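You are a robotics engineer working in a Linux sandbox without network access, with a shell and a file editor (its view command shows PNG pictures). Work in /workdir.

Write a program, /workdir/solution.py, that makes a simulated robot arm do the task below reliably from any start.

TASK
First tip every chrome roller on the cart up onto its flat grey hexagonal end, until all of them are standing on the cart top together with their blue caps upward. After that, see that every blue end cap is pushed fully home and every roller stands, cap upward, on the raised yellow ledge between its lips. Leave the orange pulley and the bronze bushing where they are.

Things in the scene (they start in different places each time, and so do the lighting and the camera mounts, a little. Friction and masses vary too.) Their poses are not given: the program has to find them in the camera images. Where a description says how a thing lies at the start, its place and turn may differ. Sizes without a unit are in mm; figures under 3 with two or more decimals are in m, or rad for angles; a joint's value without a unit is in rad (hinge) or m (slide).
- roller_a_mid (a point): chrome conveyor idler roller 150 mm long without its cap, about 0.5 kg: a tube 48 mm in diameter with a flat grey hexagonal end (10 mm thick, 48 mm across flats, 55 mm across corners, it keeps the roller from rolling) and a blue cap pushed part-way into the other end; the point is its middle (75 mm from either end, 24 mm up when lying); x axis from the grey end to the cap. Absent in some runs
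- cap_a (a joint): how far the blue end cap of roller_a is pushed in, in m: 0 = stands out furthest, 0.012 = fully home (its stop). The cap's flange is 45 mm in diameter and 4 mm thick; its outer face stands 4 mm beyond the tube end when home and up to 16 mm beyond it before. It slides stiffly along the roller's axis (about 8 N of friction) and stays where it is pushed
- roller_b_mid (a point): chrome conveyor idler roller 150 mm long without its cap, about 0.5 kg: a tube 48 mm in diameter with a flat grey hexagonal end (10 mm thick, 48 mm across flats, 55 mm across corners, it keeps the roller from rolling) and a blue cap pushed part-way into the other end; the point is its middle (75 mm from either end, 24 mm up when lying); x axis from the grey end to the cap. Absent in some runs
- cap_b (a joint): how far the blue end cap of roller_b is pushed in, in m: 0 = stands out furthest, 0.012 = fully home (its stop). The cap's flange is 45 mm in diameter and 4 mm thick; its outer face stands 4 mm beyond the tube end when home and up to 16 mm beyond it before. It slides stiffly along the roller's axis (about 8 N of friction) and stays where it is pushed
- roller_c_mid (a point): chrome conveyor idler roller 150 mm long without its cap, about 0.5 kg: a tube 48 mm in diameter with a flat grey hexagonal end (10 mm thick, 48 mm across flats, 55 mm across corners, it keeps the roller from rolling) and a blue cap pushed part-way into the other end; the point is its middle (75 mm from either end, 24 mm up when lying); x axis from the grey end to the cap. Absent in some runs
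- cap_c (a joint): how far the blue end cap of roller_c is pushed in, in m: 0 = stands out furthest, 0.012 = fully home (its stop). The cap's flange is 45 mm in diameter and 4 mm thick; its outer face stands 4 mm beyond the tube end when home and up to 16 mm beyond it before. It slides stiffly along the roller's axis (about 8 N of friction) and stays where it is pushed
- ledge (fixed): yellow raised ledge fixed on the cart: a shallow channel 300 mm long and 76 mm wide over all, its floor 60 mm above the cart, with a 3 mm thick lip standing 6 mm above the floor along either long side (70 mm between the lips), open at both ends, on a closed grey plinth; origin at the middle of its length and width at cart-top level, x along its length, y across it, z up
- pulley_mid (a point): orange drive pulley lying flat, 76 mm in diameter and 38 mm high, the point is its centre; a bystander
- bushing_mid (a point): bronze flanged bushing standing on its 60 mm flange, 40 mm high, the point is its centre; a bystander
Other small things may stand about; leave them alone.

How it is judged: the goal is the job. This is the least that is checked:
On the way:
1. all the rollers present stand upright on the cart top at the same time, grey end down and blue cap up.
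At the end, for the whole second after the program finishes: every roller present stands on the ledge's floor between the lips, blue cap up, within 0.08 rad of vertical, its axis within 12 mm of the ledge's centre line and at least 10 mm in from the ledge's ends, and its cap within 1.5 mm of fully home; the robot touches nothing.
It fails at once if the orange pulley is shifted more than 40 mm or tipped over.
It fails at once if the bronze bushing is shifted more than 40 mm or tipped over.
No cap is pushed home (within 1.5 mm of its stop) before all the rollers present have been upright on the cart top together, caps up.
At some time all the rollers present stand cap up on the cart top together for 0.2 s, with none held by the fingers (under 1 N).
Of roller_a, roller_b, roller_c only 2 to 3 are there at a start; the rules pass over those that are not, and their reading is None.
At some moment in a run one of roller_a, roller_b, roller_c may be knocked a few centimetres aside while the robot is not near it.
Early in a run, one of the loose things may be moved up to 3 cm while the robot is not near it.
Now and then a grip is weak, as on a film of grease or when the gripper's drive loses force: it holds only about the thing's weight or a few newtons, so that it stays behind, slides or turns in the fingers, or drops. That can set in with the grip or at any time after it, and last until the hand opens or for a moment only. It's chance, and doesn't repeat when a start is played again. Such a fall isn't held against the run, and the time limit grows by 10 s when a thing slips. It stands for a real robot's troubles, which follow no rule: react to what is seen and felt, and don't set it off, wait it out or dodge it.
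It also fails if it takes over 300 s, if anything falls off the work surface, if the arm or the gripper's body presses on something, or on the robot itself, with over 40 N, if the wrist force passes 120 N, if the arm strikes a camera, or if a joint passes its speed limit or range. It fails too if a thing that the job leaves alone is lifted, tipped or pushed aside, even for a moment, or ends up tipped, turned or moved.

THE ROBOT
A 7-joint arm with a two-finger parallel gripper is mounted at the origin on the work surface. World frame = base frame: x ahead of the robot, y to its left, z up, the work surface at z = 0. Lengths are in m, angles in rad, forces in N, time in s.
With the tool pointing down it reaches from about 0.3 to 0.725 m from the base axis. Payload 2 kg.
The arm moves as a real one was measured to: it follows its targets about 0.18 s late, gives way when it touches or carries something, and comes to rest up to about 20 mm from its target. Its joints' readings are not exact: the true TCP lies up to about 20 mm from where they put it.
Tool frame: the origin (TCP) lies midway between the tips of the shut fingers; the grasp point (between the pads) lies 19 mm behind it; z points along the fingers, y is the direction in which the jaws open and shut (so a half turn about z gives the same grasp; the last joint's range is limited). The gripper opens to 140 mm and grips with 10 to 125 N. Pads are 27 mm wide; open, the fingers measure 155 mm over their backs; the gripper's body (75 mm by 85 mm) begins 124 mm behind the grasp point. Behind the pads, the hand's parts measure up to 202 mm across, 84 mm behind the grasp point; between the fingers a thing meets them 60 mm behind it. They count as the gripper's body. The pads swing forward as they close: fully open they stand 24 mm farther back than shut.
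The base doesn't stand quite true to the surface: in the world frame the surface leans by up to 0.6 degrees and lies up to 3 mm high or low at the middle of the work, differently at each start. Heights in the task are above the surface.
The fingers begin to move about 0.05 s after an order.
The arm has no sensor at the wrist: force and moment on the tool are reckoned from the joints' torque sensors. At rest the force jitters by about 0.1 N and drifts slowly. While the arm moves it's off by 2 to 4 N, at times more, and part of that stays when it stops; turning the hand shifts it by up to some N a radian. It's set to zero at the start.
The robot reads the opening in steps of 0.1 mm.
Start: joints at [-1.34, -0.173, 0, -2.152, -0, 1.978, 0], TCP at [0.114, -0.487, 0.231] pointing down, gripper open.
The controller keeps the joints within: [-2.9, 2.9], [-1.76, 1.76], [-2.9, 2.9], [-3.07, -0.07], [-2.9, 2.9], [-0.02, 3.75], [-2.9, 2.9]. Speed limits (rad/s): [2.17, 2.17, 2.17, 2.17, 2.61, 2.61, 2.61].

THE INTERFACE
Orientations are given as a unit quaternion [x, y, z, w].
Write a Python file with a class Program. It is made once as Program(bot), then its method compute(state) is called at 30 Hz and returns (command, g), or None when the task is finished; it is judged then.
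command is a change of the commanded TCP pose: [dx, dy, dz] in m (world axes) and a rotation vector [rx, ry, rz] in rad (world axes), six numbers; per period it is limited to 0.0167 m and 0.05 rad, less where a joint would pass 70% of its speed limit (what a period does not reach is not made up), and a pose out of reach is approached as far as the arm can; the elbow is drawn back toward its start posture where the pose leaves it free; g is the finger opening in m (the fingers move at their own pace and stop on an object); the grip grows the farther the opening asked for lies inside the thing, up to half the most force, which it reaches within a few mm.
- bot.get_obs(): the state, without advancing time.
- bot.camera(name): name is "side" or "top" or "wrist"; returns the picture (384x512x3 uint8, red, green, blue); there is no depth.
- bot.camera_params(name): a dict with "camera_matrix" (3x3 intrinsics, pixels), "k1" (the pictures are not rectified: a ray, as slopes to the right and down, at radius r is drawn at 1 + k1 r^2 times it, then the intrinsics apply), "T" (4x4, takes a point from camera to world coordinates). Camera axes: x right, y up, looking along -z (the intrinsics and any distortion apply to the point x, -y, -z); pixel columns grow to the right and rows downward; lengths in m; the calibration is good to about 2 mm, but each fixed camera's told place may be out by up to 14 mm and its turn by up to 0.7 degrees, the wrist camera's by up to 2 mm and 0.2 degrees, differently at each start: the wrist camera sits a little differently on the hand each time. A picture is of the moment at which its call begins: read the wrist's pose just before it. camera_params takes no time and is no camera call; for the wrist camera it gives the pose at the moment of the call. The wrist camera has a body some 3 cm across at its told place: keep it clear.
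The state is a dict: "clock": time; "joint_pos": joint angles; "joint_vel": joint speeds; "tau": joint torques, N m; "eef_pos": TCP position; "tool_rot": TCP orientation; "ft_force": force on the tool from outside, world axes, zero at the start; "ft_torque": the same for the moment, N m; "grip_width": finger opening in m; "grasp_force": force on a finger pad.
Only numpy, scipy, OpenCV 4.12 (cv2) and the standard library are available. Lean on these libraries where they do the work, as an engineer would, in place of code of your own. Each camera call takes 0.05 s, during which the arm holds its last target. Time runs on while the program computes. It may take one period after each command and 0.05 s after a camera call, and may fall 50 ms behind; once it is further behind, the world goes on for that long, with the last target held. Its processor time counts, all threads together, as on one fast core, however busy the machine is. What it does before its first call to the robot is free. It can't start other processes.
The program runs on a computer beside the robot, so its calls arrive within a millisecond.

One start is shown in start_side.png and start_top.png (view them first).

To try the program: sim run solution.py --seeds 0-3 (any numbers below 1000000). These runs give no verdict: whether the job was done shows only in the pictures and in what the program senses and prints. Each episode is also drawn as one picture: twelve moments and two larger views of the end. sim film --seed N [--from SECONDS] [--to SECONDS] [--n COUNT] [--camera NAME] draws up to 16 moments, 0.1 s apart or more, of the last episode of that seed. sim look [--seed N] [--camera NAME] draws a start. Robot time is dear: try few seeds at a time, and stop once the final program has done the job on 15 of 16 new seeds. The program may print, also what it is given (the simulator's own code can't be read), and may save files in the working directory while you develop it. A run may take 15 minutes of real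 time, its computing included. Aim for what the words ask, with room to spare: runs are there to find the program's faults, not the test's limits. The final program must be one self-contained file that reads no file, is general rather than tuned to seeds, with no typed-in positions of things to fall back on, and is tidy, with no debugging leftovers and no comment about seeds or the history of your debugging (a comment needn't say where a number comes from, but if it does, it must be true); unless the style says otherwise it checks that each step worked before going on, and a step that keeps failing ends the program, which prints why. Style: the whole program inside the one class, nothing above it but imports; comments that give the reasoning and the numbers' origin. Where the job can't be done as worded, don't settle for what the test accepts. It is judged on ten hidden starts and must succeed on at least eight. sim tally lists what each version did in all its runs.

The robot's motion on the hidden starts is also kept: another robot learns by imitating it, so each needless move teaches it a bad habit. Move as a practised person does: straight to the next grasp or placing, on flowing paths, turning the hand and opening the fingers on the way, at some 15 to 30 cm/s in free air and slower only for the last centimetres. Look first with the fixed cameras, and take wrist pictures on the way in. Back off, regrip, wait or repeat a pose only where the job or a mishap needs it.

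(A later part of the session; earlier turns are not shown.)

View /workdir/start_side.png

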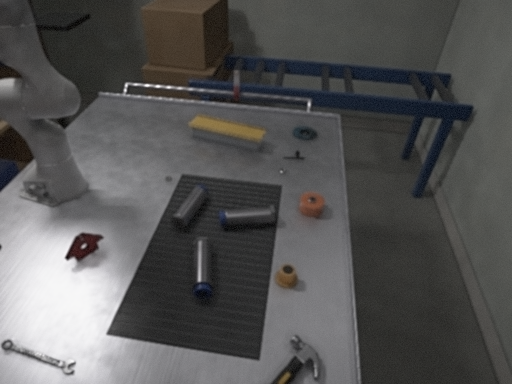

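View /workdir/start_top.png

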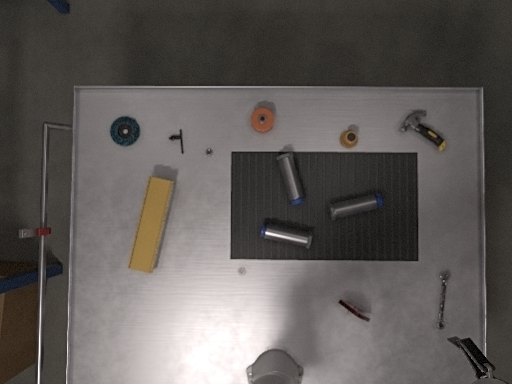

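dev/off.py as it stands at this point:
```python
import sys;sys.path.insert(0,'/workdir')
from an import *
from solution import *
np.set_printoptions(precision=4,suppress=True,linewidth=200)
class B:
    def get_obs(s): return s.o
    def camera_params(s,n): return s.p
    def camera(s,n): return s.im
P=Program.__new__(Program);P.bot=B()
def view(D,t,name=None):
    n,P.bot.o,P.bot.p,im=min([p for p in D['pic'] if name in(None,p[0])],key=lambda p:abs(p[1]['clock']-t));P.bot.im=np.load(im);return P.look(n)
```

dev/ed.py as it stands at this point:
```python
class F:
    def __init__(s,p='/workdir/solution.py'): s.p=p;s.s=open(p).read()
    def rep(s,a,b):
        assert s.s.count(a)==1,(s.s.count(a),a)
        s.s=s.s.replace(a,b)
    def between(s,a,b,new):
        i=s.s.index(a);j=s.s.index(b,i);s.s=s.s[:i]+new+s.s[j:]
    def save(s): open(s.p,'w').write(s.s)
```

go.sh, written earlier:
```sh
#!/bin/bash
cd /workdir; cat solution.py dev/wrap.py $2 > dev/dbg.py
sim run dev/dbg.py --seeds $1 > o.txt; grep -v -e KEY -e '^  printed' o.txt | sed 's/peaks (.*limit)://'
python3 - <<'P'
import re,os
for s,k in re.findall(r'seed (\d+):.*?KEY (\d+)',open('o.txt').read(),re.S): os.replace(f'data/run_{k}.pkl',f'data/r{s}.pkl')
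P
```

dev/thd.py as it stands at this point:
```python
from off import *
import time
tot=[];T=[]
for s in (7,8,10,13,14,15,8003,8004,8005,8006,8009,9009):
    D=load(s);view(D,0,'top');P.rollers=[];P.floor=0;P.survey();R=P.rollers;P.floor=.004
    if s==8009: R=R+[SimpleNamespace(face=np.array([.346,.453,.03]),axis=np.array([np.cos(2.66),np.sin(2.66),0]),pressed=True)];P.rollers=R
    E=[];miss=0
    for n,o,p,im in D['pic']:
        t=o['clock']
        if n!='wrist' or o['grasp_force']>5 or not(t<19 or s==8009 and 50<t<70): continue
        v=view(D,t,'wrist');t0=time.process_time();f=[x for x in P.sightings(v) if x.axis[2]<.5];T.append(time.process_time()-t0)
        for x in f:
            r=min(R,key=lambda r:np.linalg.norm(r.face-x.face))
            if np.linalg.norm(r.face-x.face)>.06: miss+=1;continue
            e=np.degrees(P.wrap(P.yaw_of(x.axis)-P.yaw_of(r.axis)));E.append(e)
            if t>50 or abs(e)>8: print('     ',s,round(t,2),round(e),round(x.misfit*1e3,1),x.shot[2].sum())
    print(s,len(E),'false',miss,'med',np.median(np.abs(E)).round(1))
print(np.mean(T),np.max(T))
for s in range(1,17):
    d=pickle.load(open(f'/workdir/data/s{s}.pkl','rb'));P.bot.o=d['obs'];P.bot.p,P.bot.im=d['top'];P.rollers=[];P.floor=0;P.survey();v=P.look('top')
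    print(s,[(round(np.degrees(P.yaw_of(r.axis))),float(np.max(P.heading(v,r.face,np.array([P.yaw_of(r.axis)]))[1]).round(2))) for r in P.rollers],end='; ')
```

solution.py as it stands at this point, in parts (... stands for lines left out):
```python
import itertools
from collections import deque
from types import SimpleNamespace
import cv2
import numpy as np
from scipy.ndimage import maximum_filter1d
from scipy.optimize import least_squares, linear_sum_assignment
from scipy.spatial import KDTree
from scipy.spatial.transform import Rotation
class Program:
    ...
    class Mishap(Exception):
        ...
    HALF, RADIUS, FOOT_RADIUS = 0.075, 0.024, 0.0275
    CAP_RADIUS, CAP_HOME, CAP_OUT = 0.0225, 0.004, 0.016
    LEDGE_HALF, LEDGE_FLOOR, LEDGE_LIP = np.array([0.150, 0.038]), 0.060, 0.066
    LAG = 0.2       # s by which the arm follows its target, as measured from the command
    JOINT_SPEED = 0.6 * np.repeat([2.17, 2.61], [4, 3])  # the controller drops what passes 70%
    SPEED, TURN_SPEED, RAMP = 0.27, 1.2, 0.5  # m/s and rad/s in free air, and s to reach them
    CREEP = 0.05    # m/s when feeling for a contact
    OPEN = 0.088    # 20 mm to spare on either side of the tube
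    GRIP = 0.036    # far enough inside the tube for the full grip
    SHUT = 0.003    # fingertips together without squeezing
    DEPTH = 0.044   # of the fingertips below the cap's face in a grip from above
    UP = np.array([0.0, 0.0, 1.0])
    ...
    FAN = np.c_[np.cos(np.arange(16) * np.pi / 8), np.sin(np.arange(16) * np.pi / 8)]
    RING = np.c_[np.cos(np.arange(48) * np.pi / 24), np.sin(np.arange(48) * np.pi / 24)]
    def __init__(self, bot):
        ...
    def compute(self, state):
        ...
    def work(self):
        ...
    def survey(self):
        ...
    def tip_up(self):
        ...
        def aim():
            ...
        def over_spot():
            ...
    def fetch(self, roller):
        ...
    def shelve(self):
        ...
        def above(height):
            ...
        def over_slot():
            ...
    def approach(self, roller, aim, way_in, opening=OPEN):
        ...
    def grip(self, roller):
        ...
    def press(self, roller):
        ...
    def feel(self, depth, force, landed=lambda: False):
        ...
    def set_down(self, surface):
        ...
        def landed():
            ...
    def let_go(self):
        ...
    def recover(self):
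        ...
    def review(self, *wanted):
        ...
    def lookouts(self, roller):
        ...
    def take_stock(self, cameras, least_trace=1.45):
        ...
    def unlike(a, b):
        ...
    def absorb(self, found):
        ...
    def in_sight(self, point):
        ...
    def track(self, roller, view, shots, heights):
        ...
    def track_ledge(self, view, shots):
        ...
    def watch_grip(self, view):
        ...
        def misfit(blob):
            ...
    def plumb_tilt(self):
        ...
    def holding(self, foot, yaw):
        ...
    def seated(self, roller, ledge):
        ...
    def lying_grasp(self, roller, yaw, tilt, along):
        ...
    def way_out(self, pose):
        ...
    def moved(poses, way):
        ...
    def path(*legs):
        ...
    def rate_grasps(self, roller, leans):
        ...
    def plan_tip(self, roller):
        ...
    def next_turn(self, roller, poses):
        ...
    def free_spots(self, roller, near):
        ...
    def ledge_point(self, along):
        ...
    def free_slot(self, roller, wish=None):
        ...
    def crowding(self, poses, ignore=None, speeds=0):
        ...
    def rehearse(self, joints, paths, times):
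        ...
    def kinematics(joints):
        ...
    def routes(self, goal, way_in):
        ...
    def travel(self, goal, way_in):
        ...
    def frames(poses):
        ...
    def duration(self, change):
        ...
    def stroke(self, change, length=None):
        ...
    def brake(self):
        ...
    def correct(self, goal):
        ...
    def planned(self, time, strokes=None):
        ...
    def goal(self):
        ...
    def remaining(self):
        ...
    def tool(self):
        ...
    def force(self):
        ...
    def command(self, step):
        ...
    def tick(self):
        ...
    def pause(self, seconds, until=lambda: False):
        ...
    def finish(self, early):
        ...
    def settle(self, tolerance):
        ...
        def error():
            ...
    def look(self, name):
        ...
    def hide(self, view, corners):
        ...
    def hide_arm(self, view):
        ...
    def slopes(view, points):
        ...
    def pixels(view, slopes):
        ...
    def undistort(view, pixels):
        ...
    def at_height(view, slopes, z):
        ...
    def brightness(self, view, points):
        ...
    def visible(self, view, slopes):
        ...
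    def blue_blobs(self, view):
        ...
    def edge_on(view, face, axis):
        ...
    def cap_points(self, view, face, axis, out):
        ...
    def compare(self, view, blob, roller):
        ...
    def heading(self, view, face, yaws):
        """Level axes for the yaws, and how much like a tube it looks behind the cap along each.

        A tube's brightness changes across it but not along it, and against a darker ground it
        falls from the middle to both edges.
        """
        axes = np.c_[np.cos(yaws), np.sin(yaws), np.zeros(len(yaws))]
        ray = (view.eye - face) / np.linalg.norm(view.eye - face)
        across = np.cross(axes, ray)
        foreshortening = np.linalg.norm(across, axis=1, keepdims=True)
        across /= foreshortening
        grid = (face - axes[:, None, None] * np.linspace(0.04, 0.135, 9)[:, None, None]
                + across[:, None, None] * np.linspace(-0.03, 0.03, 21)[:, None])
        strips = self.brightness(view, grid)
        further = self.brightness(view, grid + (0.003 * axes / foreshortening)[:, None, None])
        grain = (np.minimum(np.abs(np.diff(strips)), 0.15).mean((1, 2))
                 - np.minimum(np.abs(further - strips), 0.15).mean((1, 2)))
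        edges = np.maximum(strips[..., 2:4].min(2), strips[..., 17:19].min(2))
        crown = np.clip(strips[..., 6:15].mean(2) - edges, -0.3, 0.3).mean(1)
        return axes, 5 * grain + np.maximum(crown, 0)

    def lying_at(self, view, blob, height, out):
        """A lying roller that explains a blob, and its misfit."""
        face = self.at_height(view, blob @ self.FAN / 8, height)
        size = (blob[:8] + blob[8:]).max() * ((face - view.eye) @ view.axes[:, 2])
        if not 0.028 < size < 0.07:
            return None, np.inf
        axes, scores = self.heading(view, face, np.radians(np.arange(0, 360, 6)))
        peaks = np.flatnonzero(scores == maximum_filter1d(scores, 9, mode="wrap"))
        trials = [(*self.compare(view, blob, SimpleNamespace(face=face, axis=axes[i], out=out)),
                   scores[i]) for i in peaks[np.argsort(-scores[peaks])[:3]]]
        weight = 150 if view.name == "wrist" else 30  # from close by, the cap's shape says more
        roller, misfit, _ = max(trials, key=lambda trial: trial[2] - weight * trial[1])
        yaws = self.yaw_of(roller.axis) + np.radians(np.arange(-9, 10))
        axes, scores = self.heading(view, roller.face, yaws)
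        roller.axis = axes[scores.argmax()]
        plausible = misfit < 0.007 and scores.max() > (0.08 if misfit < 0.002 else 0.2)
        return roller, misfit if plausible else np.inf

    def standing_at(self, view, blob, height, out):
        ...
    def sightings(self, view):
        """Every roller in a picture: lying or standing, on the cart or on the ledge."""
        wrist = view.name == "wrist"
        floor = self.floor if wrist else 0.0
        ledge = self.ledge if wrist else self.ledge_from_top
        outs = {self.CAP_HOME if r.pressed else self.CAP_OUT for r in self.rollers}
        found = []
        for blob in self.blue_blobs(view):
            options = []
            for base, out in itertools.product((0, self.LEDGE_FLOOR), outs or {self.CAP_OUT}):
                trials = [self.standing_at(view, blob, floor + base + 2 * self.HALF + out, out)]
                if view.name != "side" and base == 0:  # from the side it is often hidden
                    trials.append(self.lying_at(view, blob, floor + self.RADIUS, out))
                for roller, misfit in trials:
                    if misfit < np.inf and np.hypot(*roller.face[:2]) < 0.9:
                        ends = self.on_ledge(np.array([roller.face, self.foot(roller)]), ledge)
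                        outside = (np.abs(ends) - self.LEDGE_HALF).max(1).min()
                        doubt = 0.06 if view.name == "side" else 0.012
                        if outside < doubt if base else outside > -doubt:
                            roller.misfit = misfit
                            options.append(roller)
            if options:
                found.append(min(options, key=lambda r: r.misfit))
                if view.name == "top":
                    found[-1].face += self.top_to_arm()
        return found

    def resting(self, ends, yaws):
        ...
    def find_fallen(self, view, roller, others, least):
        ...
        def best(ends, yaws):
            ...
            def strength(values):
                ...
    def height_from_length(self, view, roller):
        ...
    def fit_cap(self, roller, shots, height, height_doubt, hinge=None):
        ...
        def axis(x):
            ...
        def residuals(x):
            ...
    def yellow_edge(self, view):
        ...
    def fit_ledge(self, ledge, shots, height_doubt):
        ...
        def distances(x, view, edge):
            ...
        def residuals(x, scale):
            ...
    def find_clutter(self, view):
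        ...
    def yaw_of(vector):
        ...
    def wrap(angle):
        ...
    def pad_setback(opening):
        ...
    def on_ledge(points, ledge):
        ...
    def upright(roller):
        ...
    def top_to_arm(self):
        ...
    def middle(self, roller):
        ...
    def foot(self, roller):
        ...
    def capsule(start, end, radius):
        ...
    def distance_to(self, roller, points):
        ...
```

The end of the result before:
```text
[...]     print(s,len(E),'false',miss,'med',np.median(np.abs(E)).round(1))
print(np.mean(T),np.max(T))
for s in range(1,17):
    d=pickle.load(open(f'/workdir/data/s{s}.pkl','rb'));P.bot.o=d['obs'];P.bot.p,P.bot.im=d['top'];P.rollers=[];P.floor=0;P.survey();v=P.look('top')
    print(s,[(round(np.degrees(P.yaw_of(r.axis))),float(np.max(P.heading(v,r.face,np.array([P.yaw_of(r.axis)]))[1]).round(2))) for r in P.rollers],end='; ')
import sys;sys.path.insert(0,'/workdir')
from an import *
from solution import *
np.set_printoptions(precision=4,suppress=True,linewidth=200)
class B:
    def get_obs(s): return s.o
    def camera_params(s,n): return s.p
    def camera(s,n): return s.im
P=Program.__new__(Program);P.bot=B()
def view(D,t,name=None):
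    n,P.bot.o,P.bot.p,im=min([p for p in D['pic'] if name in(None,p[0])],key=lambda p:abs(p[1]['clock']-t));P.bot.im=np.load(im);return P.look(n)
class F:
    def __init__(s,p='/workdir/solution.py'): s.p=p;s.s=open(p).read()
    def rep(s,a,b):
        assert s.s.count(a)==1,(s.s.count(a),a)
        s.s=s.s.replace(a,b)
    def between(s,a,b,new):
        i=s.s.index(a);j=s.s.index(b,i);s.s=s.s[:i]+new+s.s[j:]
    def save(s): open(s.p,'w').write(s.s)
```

```bash
cd /workdir/dev && cat > t1.py <<'E'
from off import *
def top(tag):
    P.rollers=[];P.floor=0
    try: P.survey()
    except Exception as e: pass
    P.rollers=[];v=P.look('top')
    print(tag,[(r.face[:2].round(2).tolist(),round(np.degrees(P.yaw_of(r.axis))),round(r.misfit*1e3,1),float(np.max(P.heading(v,r.face,np.array([P.yaw_of(r.axis)]))[1]).round(2))) for r in P.sightings(v)])
for s in range(1,17):
    d=pickle.load(open(f'/workdir/data/s{s}.pkl','rb'));P.bot.o=d['obs'];P.bot.p,P.bot.im=d['top'];top(s)
E
python3 t1.py | sed 's/np.float64//g'; cat go.sh wrap.py; cat sum.py an.py; ls ../data | head -80
```

```text
1 [([0.54, -0.32], -108, (1.1), 0.67), ([0.29, 0.75], -155, (2.9), 0.28), ([0.7, -0.06], -2, (1.1), 0.68)]
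2 [([0.52, -0.23], 110, (1.5), 0.66), ([0.53, -0.06], 62, (1.3), 0.66), ([0.59, 0.22], 58, (1.2), 0.5), ([0.33, 0.74], -20, (4.0), 0.24)]
3 [([0.33, 0.72], -21, (4.9), 0.26), ([0.57, -0.11], 51, (1.4), 0.62), ([0.56, -0.38], -108, (1.3), 0.63), ([0.6, 0.15], 88, (2.4), 0.66)]
4 [([0.5, -0.43], -65, (1.1), 0.66), ([0.54, -0.04], -118, (1.1), 0.62), ([0.58, -0.11], 56, (1.2), 0.75)]
5 [([0.51, 0.09], 123, (1.2), 0.6), ([0.64, -0.12], 39, (1.2), 0.68)]
6 [([0.58, -0.26], -30, (1.9), 0.61), ([0.39, 0.18], 144, (2.6), 0.62)]
7 [([0.32, 0.72], -21, (6.9), 0.25), ([0.51, -0.33], 2, (1.7), 0.69), ([0.56, -0.22], -159, (1.7), 0.67), ([0.55, 0.19], 30, (1.3), 0.61)]
8 [([0.58, -0.18], 117, (1.1), 0.74), ([0.46, -0.24], 129, (1.0), 0.73), ([0.6, 0.01], -66, (1.3), 0.66), ([0.3, 0.82], -89, (4.1), 0.65), ([0.33, 0.73], -20, (3.5), 0.26)]
9 [([0.61, -0.06], -105, (1.2), 0.66), ([0.41, -0.29], -107, (1.6), 0.61), ([0.64, -0.32], -48, (1.5), 0.62)]
10 [([0.59, -0.41], 1, (1.4), 0.63), ([0.53, -0.08], -33, (1.5), 0.57), ([0.59, -0.15], 67, (1.1), 0.6), ([0.32, 0.74], -153, (5.0), 0.24)]
11 [([0.41, 0.07], -108, (1.5), 0.48), ([0.39, -0.14], 112, (1.0), 0.77), ([0.29, 0.72], -158, (3.5), 0.21), ([0.46, -0.55], -120, (3.2), 0.61)]
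12 [([0.59, -0.23], 75, (0.9), 0.73), ([0.56, -0.06], -84, (1.0), 0.61), ([0.29, 0.84], -91, (4.3), 0.49), ([0.46, -0.23], -86, (1.5), 0.63), ([0.31, 0.8], -90, (2.7), 0.32), ([0.33, 0.73], -21, (5.4), 0.28)]
13 [([0.58, -0.26], 82, (1.3), 0.59), ([0.43, 0.03], 129, (1.1), 0.66), ([0.45, -0.2], -160, (1.3), 0.76)]
14 [([0.32, 0.73], -20, (5.7), 0.28), ([0.54, -0.15], 134, (1.8), 0.69), ([0.57, 0.04], 116, (1.9), 0.73), ([0.42, -0.17], -131, (1.2), 0.75)]
15 [([0.4, -0.04], 178, (1.1), 0.73), ([0.58, -0.3], -126, (2.0), 0.69)]
16 [([0.3, 0.71], -156, (6.0), 0.21), ([0.55, 0.09], -168, (1.3), 0.7), ([0.55, -0.15], -57, (1.2), 0.69), ([0.48, -0.44], -136, (1.6), 0.74)]
#!/bin/bash
cd /workdir; cat solution.py dev/wrap.py $2 > dev/dbg.py
echo "_TAG=$(date +%s)" >> dev/dbg.py
sim run dev/dbg.py --seeds $1 > o.txt; grep -v -e KEY -e '^  printed' o.txt | sed 's/peaks (.*limit)://'
python3 - <<'P'
import re,os
for s,k in re.findall(r'seed (\d+):.*?KEY (\d+)',open('o.txt').read(),re.S): os.replace(f'data/run_{k}.pkl',f'data/r{s}.pkl')
P

import pickle as _pk, time as _tm
np.set_printoptions(precision=4,suppress=True,linewidth=200)
_P=Program
class Program(_P):
    def __init__(s,bot):
        s._log=[];s._pics=[];s._ev=[]
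        super().__init__(bot)
        s._key=abs(hash(tuple(np.round(np.array(bot.camera_params('top')['T']).ravel(),6))))%1000000
        print('KEY',s._key)
        s._f=open(f'/workdir/data/run_{s._key}.pkl','wb')
    def _d(s,*a): _pk.dump(a,s._f);s._f.flush()
    def ev(s,*a): s._d('ev',f"{s.state['clock']:.2f} "+' '.join(str(x) for x in a))
    def compute(s,st):
        r=super().compute(st)
        s._d('log',st,s.planned(s.time),s.trim.copy())
        if s._n>3 or st['clock']>150: r=None
        if r is None:
            for n in('top','side','wrist'): s.look(n)
        return r
    def look(s,n):
        o=s.bot.get_obs();p=s.bot.camera_params(n);v=super().look(n);fn=f'/workdir/data/im/{s._key}_{_TAG}_{len(s._pics)}.npy';s._pics.append(0);np.save(fn,v.rgb);s._d('pic',n,o,p,fn);return v
    def track(s,r,v,sh,h):
        ok=super().track(r,v,sh,h);s.ev('  track',ok,r.face,round(s.yaw_of(r.axis),2),round(r.out,4),'floor',round(s.floor,4),np.array(h[-1:]),sh[-1][2].sum() if sh else '');return ok
    def track_ledge(s,v,sh):
        super().track_ledge(v,sh);s.ev('  ledge',len(sh),s.ledge)
    def watch_grip(s,*a):
        h=s.held
        try: return super().watch_grip(*a)
        finally: s.ev('  held',h.face,h.axis,getattr(h,'seen',''))
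    def travel(s,g,w):
        t=_tm.process_time();a=super().travel(g,w);t=_tm.process_time()-t
        p=s.planned(np.linspace(s.time,s.time+s.remaining(),30))
        s.ev('travel',g,'T %.1f zmax %.3f crowd %.1f strain %.1f cpu %.3f'%(s.remaining(),p[:,2].max(),s.crowding(p).max(),s.rehearse(s.state['joint_pos'],p[:,None],np.array([s.remaining()]))[1][0],t))
        return a
    def grip(s,r):
        s.ev('grip err',s.state['eef_pos']-s.goal()[:3],'F',s.force());yield from super().grip(r);s.ev('gripped',s.state['grip_width'],round(s.state['grasp_force']),'F',s.force())
    def feel(s,*a):
        s.ev('feel err',s.state['eef_pos']-s.goal()[:3],'q',s.state['joint_pos'].round(2));yield from super().feel(*a)
        s.ev('felt',s.state['eef_pos'],'F',s.force(),*(('foot',s.foot(s.held.roller),s.on_ledge(s.foot(s.held.roller),s.ledge),s.held.roller.axis) if s.held else ()))
    def seated(s,r,l):
        s.ev('seated','top' if l is s.ledge_from_top else 'wrist',s.on_ledge(r.face,l),round(r.face[2]-l[2],4));return super().seated(r,l)
    def take_stock(s,*a):
        u=yield from super().take_stock(*a);s.ev('stock unseen',len(u),*[np.r_[r.face,r.axis[2]] for r in s.rollers]);return u
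    _n=0
    def recover(s):
        s._n+=1;s.ev('RECOVER');yield from super().recover()
    def plan_tip(s,r):
        p=super().plan_tip(r);s.ev('plan',*p);return p
    def find_fallen(s,v,r,*l):
        ok=super().find_fallen(v,r,*l);s.ev('FALLEN',ok,r.face,r.axis);print('%.1f fallen?'%s.state['clock'],ok);return ok
    def fetch(s,r):
        s.ev('FETCH');print('%.1f fetch'%s.state['clock']);yield from super().fetch(r)
    def lookouts(s,r):
        print('%.1f lookout'%s.state['clock']);return super().lookouts(r)
from an import *
import re
for s in sys.argv[1:]:
    D=load(s);E=[e for e, in D['ev']];L=D['log']
    num=lambda x:[float(v) for v in re.findall(r'-?\d+\.?\d*(?:e-?\d+)?',x)]
    print('seed',s,'|q3|max %.2f'%max(abs(l[0]['joint_pos'][2]) for l in L),'trim %.3f'%max(np.abs(l[2][:3]).max() for l in L))
    T=[num(e) for e in E if ' travel' in e];print('  zmax',[t[7] for t in T],'\n  crowd',[t[8] for t in T],'strain',max(t[9] for t in T),'cpu',max(t[10] for t in T))
    n=0;N=[];lz=0
    for e in E:
        if ' travel' in e: n=0
        if 'track True' in e: n+=1
        if 'gripped' in e: N.append(n)
        if ' ledge' in e: lz=num(e)[4]
        if 'felt' in e and 'foot' in e and num(e)[9]>.04: print('  placed',num(e)[10:12],'touch-visual %.4f'%(num(e)[9]-.06-lz),end='')
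        if 'seated wrist' in e: print('  ',e)
    print('  shots',N,'top',[num(e)[1:3] for e in E if 'seated top' in e][-3:])
import sys,pickle;sys.path.insert(0,'/workdir/dev')
from plot import *
def load(s):
    f=open(f'/workdir/data/r{s}.pkl','rb');D={'ev':[],'log':[],'pic':[]}
    try:
        while 1: a=pickle.load(f);D[a[0]].append(a[1:])
    except Exception: return D
if __name__=='__main__':
    D=load(sys.argv[2]);a,b=map(float,sys.argv[3:5]) if len(sys.argv)>3 else (0,999)
    if 'e' in sys.argv[1]:
        for e, in D['ev']:
            if a<=float(e.split()[0])<=b: print(e)
    if 'p' in sys.argv[1]:
        L=[l for l in D['log'] if a<=l[0]['clock']<=b];g=lambda k:np.array([l[0][k] for l in L]);t=g('clock')
        v=np.linalg.norm(np.gradient(g('eef_pos'),t,axis=0),axis=1)
        plot(t,[('z, speed',np.c_[g('eef_pos')[:,2],v]),('trim',np.array([l[2] for l in L])*[1e3,1e3,1e3,200,200,200]),('F',g('ft_force')),('q',g('joint_pos')),('w,gf',np.c_[g('grip_width')*1e3,g('grasp_force')])],'/workdir/m.png')
    if 'i' in sys.argv[1]:
        P=[p for p in D['pic'] if a<=p[1]['clock']<=b];P=[P[i] for i in np.unique(np.linspace(0,len(P)-1,16).round().astype(int))];I=[]
        for n,o,p,im in P:
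            im=np.load(im)[...,::-1].copy();cv2.putText(im,'%.2f'%o['clock'],(5,20),0,.7,(0,255,255),2);I.append(im)
        while len(I)%4: I.append(I[0]*0)
        cv2.imwrite('/workdir/m2.png',cv2.resize(np.vstack([np.hstack(I[i:i+4]) for i in range(0,len(I),4)]),None,fx=.8,fy=.8,interpolation=cv2.INTER_AREA))
im
probe1.pkl
r10.pkl
r13.pkl
r14.pkl
r15.pkl
r2.pkl
r3.pkl
r4.pkl
r5.pkl
r6.pkl
r7.pkl
r8.pkl
r8003.pkl
r8004.pkl
r8005.pkl
r8006.pkl
r8009.pkl
r9.pkl
r9002.pkl
r9009.pkl
r9013.pkl
r9014.pkl
s1.pkl
s10.pkl
s11.pkl
s12.pkl
s13.pkl
s14.pkl
s15.pkl
s16.pkl
s2.pkl
s3.pkl
s4.pkl
s5.pkl
s6.pkl
s7.pkl
s8.pkl
s9.pkl
```

```bash
cd /workdir/dev && python3 - <<'E'
from ed import F
f=F()
f.rep("""        plausible = misfit < 0.007 and scores.max() > (0.08 if misfit < 0.002 else 0.2)
        return roller, misfit if plausible else np.inf
""","""        # From afar other blue things pass for a cap, so there the tube must be plain to see.
        least = 0.33 if view.name == "top" else 0.2 if misfit > 0.002 else 0.08
        return roller, misfit if misfit < 0.007 and scores.max() > least else np.inf
""")
f.rep("""if misfit < np.inf and np.hypot(*roller.face[:2]) < 0.9:""","""if misfit < np.inf and np.hypot(*self.middle(roller)[:2]) < 0.8:  # within reach""")
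f.save()
E
python3 thd.py | sed 's/np.float64//g'
```

```text
      7 2.98 11 0.9 8
7 23 false 0 med 2.0
      8 2.28 -19 3.5 9
8 25 false 1 med 3.0
      10 10.9 33 1.9 8
10 19 false 1 med 1.0
      13 7.97 109 2.5 16
      13 8.02 109 2.5 16
13 14 false 0 med 2.0
      14 1.5 8 1.5 16
      14 7.33 50 3.6 16
      14 7.38 51 4.0 16
      14 10.65 8 0.9 16
14 29 false 0 med 3.0
15 14 false 0 med 1.5
8003 15 false 0 med 2.0
      8004 4.6 -10 1.7 9
      8004 9.87 114 2.8 8
8004 23 false 0 med 2.0
8005 12 false 0 med 1.5
8006 12 false 0 med 2.0
      8009 6.17 -10 0.9 16
      8009 52.12 -5 0.3 12
      8009 52.44 -5 0.2 16
      8009 52.69 -5 0.2 16
      8009 52.94 -5 0.2 16
      8009 53.12 -4 0.1 16
      8009 54.21 -4 0.2 16
      8009 68.11 -8 4.7 16
      8009 68.46 -4 1.5 16
      8009 68.74 -5 0.5 16
      8009 68.96 -5 0.4 16
      8009 69.17 -4 0.3 16
8009 46 false 0 med 3.0
9009 26 false 2 med 3.0
0.011818871295546577 0.03204843600000018
1 [(-108, 0.67), (-2, 0.68)]; 2 [(110, 0.66), (62, 0.66), (58, 0.5)]; 3 [(51, 0.62), (-108, 0.63), (88, 0.66)]; 4 [(-65, 0.66), (-118, 0.62), (56, 0.75)]; 5 [(123, 0.6), (39, 0.68)]; 6 [(-30, 0.61), (144, 0.62)]; 7 [(2, 0.69), (-159, 0.67), (30, 0.61)]; 8 [(117, 0.74), (129, 0.73), (-66, 0.66)]; 9 [(-105, 0.66), (-107, 0.61), (-48, 0.62)]; 10 [(1, 0.63), (-33, 0.57), (67, 0.6)]; 11 [(-108, 0.48), (112, 0.77), (-120, 0.61)]; 12 [(75, 0.73), (-84, 0.61), (-86, 0.63)]; 13 [(82, 0.59), (129, 0.66), (-160, 0.76)]; 14 [(134, 0.69), (116, 0.73), (-131, 0.75)]; 15 [(178, 0.73), (-126, 0.69)]; 16 [(-168, 0.7), (-57, 0.69), (-136, 0.74)];
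```

```bash
cd /workdir/dev && sed -n '/def heading/,/def standing_at/p' dbg.py; cat tb.py; python3 an.py e 13 6 12 | head -30
```

```bash
cd /workdir/dev && python3 tb.py 13:7.97 14:7.33 10:10.9 8004:9.87 8009:52.69 8:2.28
```

View /workdir/m2.png

```text
    def heading(self, view, face, yaws):
        """The best axis, among the yaws, for a tube lying behind the cap face, and its score.

        Along a tube the brightness is even; across it, it falls from the middle to both edges.
        """
        axes = np.c_[np.cos(yaws), np.sin(yaws), np.zeros(len(yaws))]
        across = np.cross(axes, view.eye - face)
        across /= np.linalg.norm(across, axis=1, keepdims=True)
        grid = (face - axes[:, None, None] * np.linspace(0.03, 0.135, 9)[:, None, None]
                + across[:, None, None] * np.linspace(-0.03, 0.03, 21)[:, None])
        strips = self.brightness(view, grid)
        edges = np.maximum(strips[..., 2:4].min(2), strips[..., 17:19].min(2))
        crown = np.clip(strips[..., 6:15].mean(2) - edges, -0.3, 0.3).mean(1)
        steps = np.clip(np.diff(strips), -0.15, 0.15)
        even = (np.abs(steps.mean(1)) - steps.std(1)).mean(1)
        score = crown + 4 * even
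        return axes[score.argmax()], score.max()

    def lying_at(self, view, blob, height, out):
        """A lying roller that explains a blob, and its misfit."""
        face = self.at_height(view, blob @ self.FAN / 8, height)
        size = (blob[:8] + blob[8:]).max() * ((face - view.eye) @ view.axes[:, 2])
        if not 0.03 < size < 0.07:
            return None, np.inf
        axis, _ = self.heading(view, face, np.radians(np.arange(0, 360, 4)))
        roller, misfit = self.compare(view, blob, SimpleNamespace(face=face, axis=axis, out=out))
        yaws = self.yaw_of(axis) + np.radians(np.arange(-8, 9))
        roller.axis, score = self.heading(view, roller.face, yaws)
        return roller, misfit if score > 0.15 and misfit < 0.007 else np.inf

    def standing_at(self, view, blob, height, out):
from off import *
I=[]
for a in sys.argv[1:]:
    s,t=a.split(':');v=view(load(s),float(t),'wrist');im=cv2.resize(v.rgb[...,::-1],None,fx=1.2,fy=1.2)
    for b in P.blue_blobs(v):
        pts=np.array([np.linalg.solve(P.FAN[[k,k-1]],b[[k,k-1]]) for k in range(16)])
        cv2.polylines(im,[(P.pixels(v,pts)*1.2+.1).round().astype(np.int32)],True,(0,255,0))
    I.append(im)
cv2.imwrite('../m2.png',np.vstack([np.hstack(I[i:i+3]) for i in range(0,len(I),3)]))
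6.57 feel err [-0.0047 -0.0133  0.0001] q [-1.    0.39  0.07 -1.92  0.78  2.07 -2.13]
7.53 felt [ 0.5143 -0.3409  0.07  ] F [ 2.3306 -1.0106  0.0022] foot [ 0.5078 -0.3457  0.0023] [ 0.0514 -0.614 ] [-0.0038 -0.0153  0.9999]
7.97   track False [ 0.5078 -0.3457  0.1672] 0.0 0.015 floor 0.0099 [] 
8.18 stock unseen 0 [ 0.5078 -0.3457  0.1672  1.    ] [0.4304 0.032  0.024  0.    ] [ 0.4544 -0.2045  0.024   0.    ]
8.18 plan 6.778254358471082 [2.2689 0.7679 0.    ] [ 0.4889 -0.0377  0.8727]
8.22 plan 7.372241725080197 [ 0.3142 -0.6283  0.    ] [ 0.511  -0.2064  1.0123]
8.25 travel [ 0.4936 -0.0434  0.0164  2.2689  0.7679] T 2.9 zmax 0.139 crowd 0.3 strain 1.2 cpu 0.025
9.58   track False [0.4304 0.032  0.024 ] 2.27 0.016 floor 0.0099 [] 
10.30   track True [0.4307 0.0172 0.0367] 2.27 0.0094 floor 0.0099 [0.0369] 16
10.55   track True [0.4296 0.0198 0.0333] 2.27 0.0107 floor 0.0099 [0.0319] 16
10.77   track True [0.4281 0.0206 0.0305] 2.27 0.0112 floor 0.0099 [0.0319] 16
10.98   track True [0.4271 0.0204 0.03  ] 2.27 0.0115 floor 0.0099 [0.0299] 16
11.70 grip err [-0.0027 -0.0005 -0.0036] F [2.4164 1.153  0.1865]
12.00 gripped 0.044988 65 F [ 3.4923  1.1523 -1.1396]
```

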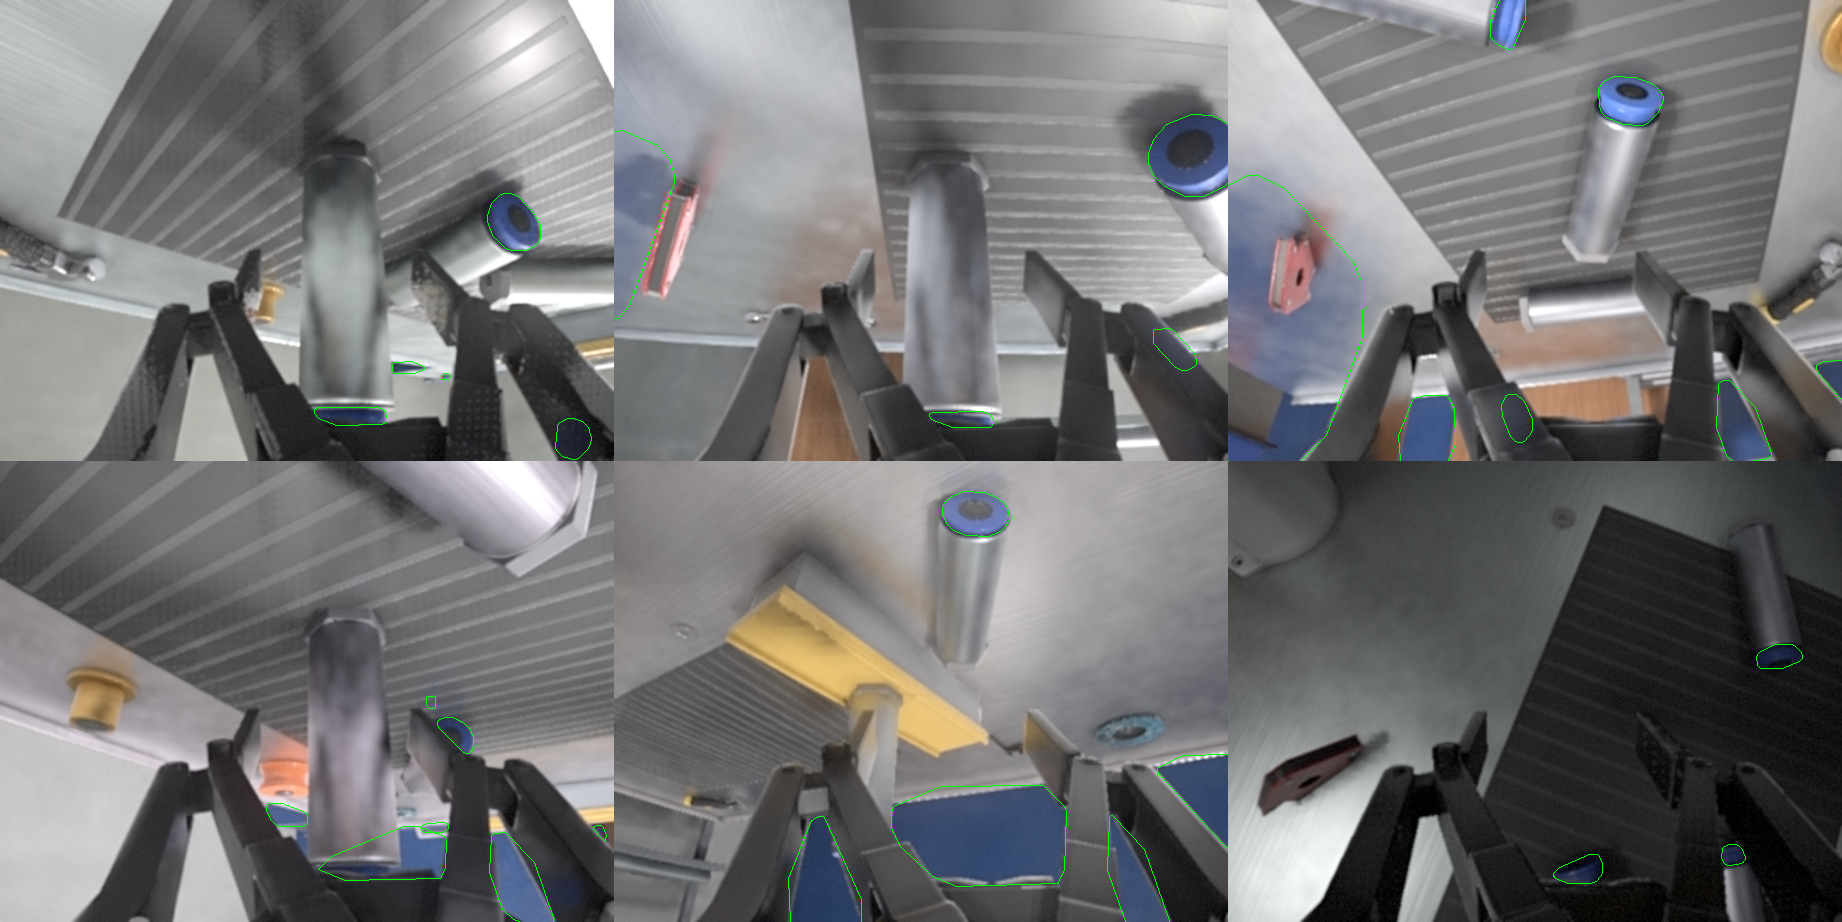

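```bash
cd /workdir/dev && cat > t2.py <<'E'
from off import *
import solution,inspect,textwrap
src=textwrap.dedent(inspect.getsource(Program.heading))
def variant(expr):
    s=src.replace("return axes, 5 * grain + np.maximum(crown, 0)","steps=np.clip(np.diff(strips),-.15,.15);even=(np.abs(steps.mean(1)) - steps.std(1)).mean(1)\n    return axes,"+expr)
    d={};exec(s,solution.__dict__,d);Program.heading=d['heading']
S=(7,8,10,13,14,15,8003,8004,8005,8006,8009,9009)
variant('crown+4*even+.18');T={}
for s in S:
    D=load(s);view(D,0,'top');P.rollers=[];P.floor=0;P.survey();R=P.rollers
    if s==8009: R=R+[SimpleNamespace(face=np.array([.346,.453,.03]),axis=np.array([np.cos(2.66),np.sin(2.66),0]),pressed=True)]
    T[s]=D,R,P.ledge
for ex in ['crown+4*even','np.maximum(crown,0)+4*even','crown+5*grain','crown+2*even+2.5*grain','crown+3*even+1.5*grain','np.maximum(crown,-.05)+3*even+1.5*grain']:
    variant(ex);E=[];miss=0;late=[]
    for s in S:
        D,R,P.ledge=T[s];P.rollers=R;P.floor=.004
        for n,o,p,im in D['pic']:
            t=o['clock']
            if n!='wrist' or o['grasp_force']>5 or not(t<19 or s==8009 and 50<t<55): continue
            v=view(D,t,'wrist')
            for x in [x for x in P.sightings(v) if x.axis[2]<.5]:
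                r=min(R,key=lambda r:np.linalg.norm(r.face-x.face))
                if np.linalg.norm(r.face-x.face)>.06: miss+=1;continue
                e=np.degrees(P.wrap(P.yaw_of(x.axis)-P.yaw_of(r.axis)));sc=float(P.heading(v,x.face,np.array([P.yaw_of(x.axis)]))[1][0])
                (late if t>50 else E).append((e,sc,x.misfit*1e3,x.shot[2].sum()))
    E=np.array(E);print(ex,len(E),'false',miss,'med',np.median(np.abs(E[:,0])).round(1),'p10 score',np.percentile(E[:,1],10).round(2),'\n gross',E[np.abs(E[:,0])>8].round(2).tolist(),'\n late',np.round(late,2).tolist())
E
python3 t2.py
```

```text
crown+4*even 231 false 1 med 1.0 p10 score 0.37 
 gross [] 
 late [[-4.41, 0.14, 0.3, 12.0], [-4.41, 0.09, 0.22, 16.0], [-4.41, 0.1, 0.21, 16.0]]
np.maximum(crown,0)+4*even 234 false 1 med 1.0 p10 score 0.34 
 gross [[50.0, 0.26, 3.96, 16.0], [114.0, 0.24, 2.6, 8.0], [113.0, 0.23, 2.95, 8.0]] 
 late [[-4.41, 0.14, 0.3, 12.0], [-1.41, 0.14, 0.22, 16.0], [-1.41, 0.14, 0.21, 16.0], [-2.41, 0.1, 0.2, 16.0], [-1.41, 0.11, 0.14, 16.0], [-1.41, 0.12, 0.18, 16.0]]
crown+5*grain 243 false 5 med 2.0 p10 score 0.44 
 gross [[11.0, 0.39, 0.9, 8.0], [8.0, 0.09, 1.66, 11.0], [47.0, 0.13, 1.96, 8.0], [111.0, 0.38, 2.49, 16.0], [111.0, 0.38, 2.51, 16.0], [9.0, 0.09, 1.18, 13.0], [-10.0, 0.15, 1.68, 9.0]] 
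 late [[-5.41, 0.3, 1.11, 11.0], [-5.41, 0.25, 0.22, 16.0], [-5.41, 0.26, 0.83, 16.0], [-5.41, 0.25, 0.81, 16.0], [-4.41, 0.28, 0.14, 16.0], [-5.41, 0.22, 0.18, 16.0]]
crown+2*even+2.5*grain 238 false 2 med 1.0 p10 score 0.37 
 gross [[9.0, 0.16, 0.9, 8.0], [110.0, 0.23, 2.67, 16.0], [110.0, 0.22, 2.67, 16.0]] 
 late [[-5.41, 0.22, 0.3, 12.0], [-5.41, 0.17, 0.22, 16.0], [-4.41, 0.18, 0.21, 16.0], [-4.41, 0.16, 0.2, 16.0], [-4.41, 0.17, 0.14, 16.0], [-4.41, 0.13, 0.18, 16.0]]
crown+3*even+1.5*grain 231 false 1 med 1.0 p10 score 0.41 
 gross [] 
 late [[-4.41, 0.19, 0.3, 12.0], [-5.41, 0.14, 0.22, 16.0], [-4.41, 0.15, 0.21, 16.0], [-4.41, 0.13, 0.2, 16.0], [-4.41, 0.13, 0.14, 16.0], [-4.41, 0.1, 0.18, 16.0]]
np.maximum(crown,-.05)+3*even+1.5*grain 233 false 2 med 1.0 p10 score 0.39 
 gross [[-10.0, 0.11, 1.68, 9.0], [113.0, 0.23, 2.95, 8.0]] 
 late [[-4.41, 0.19, 0.3, 12.0], [-5.41, 0.14, 0.22, 16.0], [-4.41, 0.15, 0.21, 16.0], [-4.41, 0.13, 0.2, 16.0], [-4.41, 0.13, 0.14, 16.0], [-1.41, 0.11, 0.18, 16.0]]
```

```bash
cd /workdir/dev && python3 - <<'E'
from ed import F
f=F()
f.between("        further = self.brightness(view, grid +","        edges = np.maximum(strips","""        steps = np.clip(np.diff(strips), -0.15, 0.15)
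        even = (np.abs(steps.mean(1)) - steps.std(1)).mean(1)
""")
f.rep("return axes, 5 * grain + np.maximum(crown, 0)","return axes, crown + 4 * even")
f.rep("""        ray = (view.eye - face) / np.linalg.norm(view.eye - face)
        across = np.cross(axes, ray)
        foreshortening = np.linalg.norm(across, axis=1, keepdims=True)
        across /= foreshortening
""","""        across = np.cross(axes, view.eye - face)
        across /= np.linalg.norm(across, axis=1, keepdims=True)
""")
f.between("        # From afar other blue","    def standing_at","""        # The worse the cap's shape fits, the plainer the tube must be; on bare steel it is faint.
        return roller, misfit if misfit < 0.007 and scores.max() > min(150 * misfit, 0.2) else np.inf

""")
f.save()
E
python3 thd.py | sed 's/np.float64//g'; python3 an.py i 8003 58 70
```

View /workdir/m2.png

```text
7 20 false 0 med 2.0
8 21 false 0 med 1.0
10 18 false 0 med 1.0
13 12 false 0 med 0.0
14 26 false 0 med 1.0
15 14 false 0 med 1.0
8003 15 false 0 med 1.0
8004 19 false 0 med 2.0
8005 11 false 0 med 1.0
8006 12 false 0 med 0.0
      8009 52.12 -4 0.3 12
      8009 52.44 -4 0.2 16
      8009 52.69 -4 0.2 16
      8009 53.12 -3 0.1 16
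      8009 54.21 -4 0.2 16
      8009 68.46 -3 0.4 16
      8009 68.74 -2 0.5 16
      8009 68.96 -2 0.4 16
      8009 69.17 -3 0.3 16
8009 44 false 0 med 1.0
9009 26 false 1 med 1.0
0.009187267331983813 0.02233998700000006
1 [(-106, 0.59), (-4, 0.57)]; 2 [(112, 0.59), (60, 0.57), (58, 0.29)]; 3 [(51, 0.54), (-109, 0.56), (90, 0.57)]; 4 [(-66, 0.59), (-118, 0.56), (56, 0.67)]; 5 [(121, 0.48), (38, 0.61)]; 6 [(-32, 0.51), (143, 0.5)]; 7 [(2, 0.55), (-156, 0.58), (30, 0.46)]; 8 [(118, 0.7), (130, 0.7), (-66, 0.63)]; 9 [(-105, 0.59), (-107, 0.56), (-53, 0.55)]; 10 [(-4, 0.53), (-35, 0.47), (67, 0.53)]; 11 [(-107, 0.28), (112, 0.7), (-120, 0.47)]; 12 [(77, 0.65), (-84, 0.53), (-89, 0.55)]; 13 [(79, 0.53), (130, 0.55), (-162, 0.66)]; 14 [(135, 0.6), (119, 0.63), (-130, 0.68)]; 15 [(178, 0.62), (-126, 0.6)]; 16 [(-170, 0.54), (-56, 0.61), (-139, 0.6)];
```

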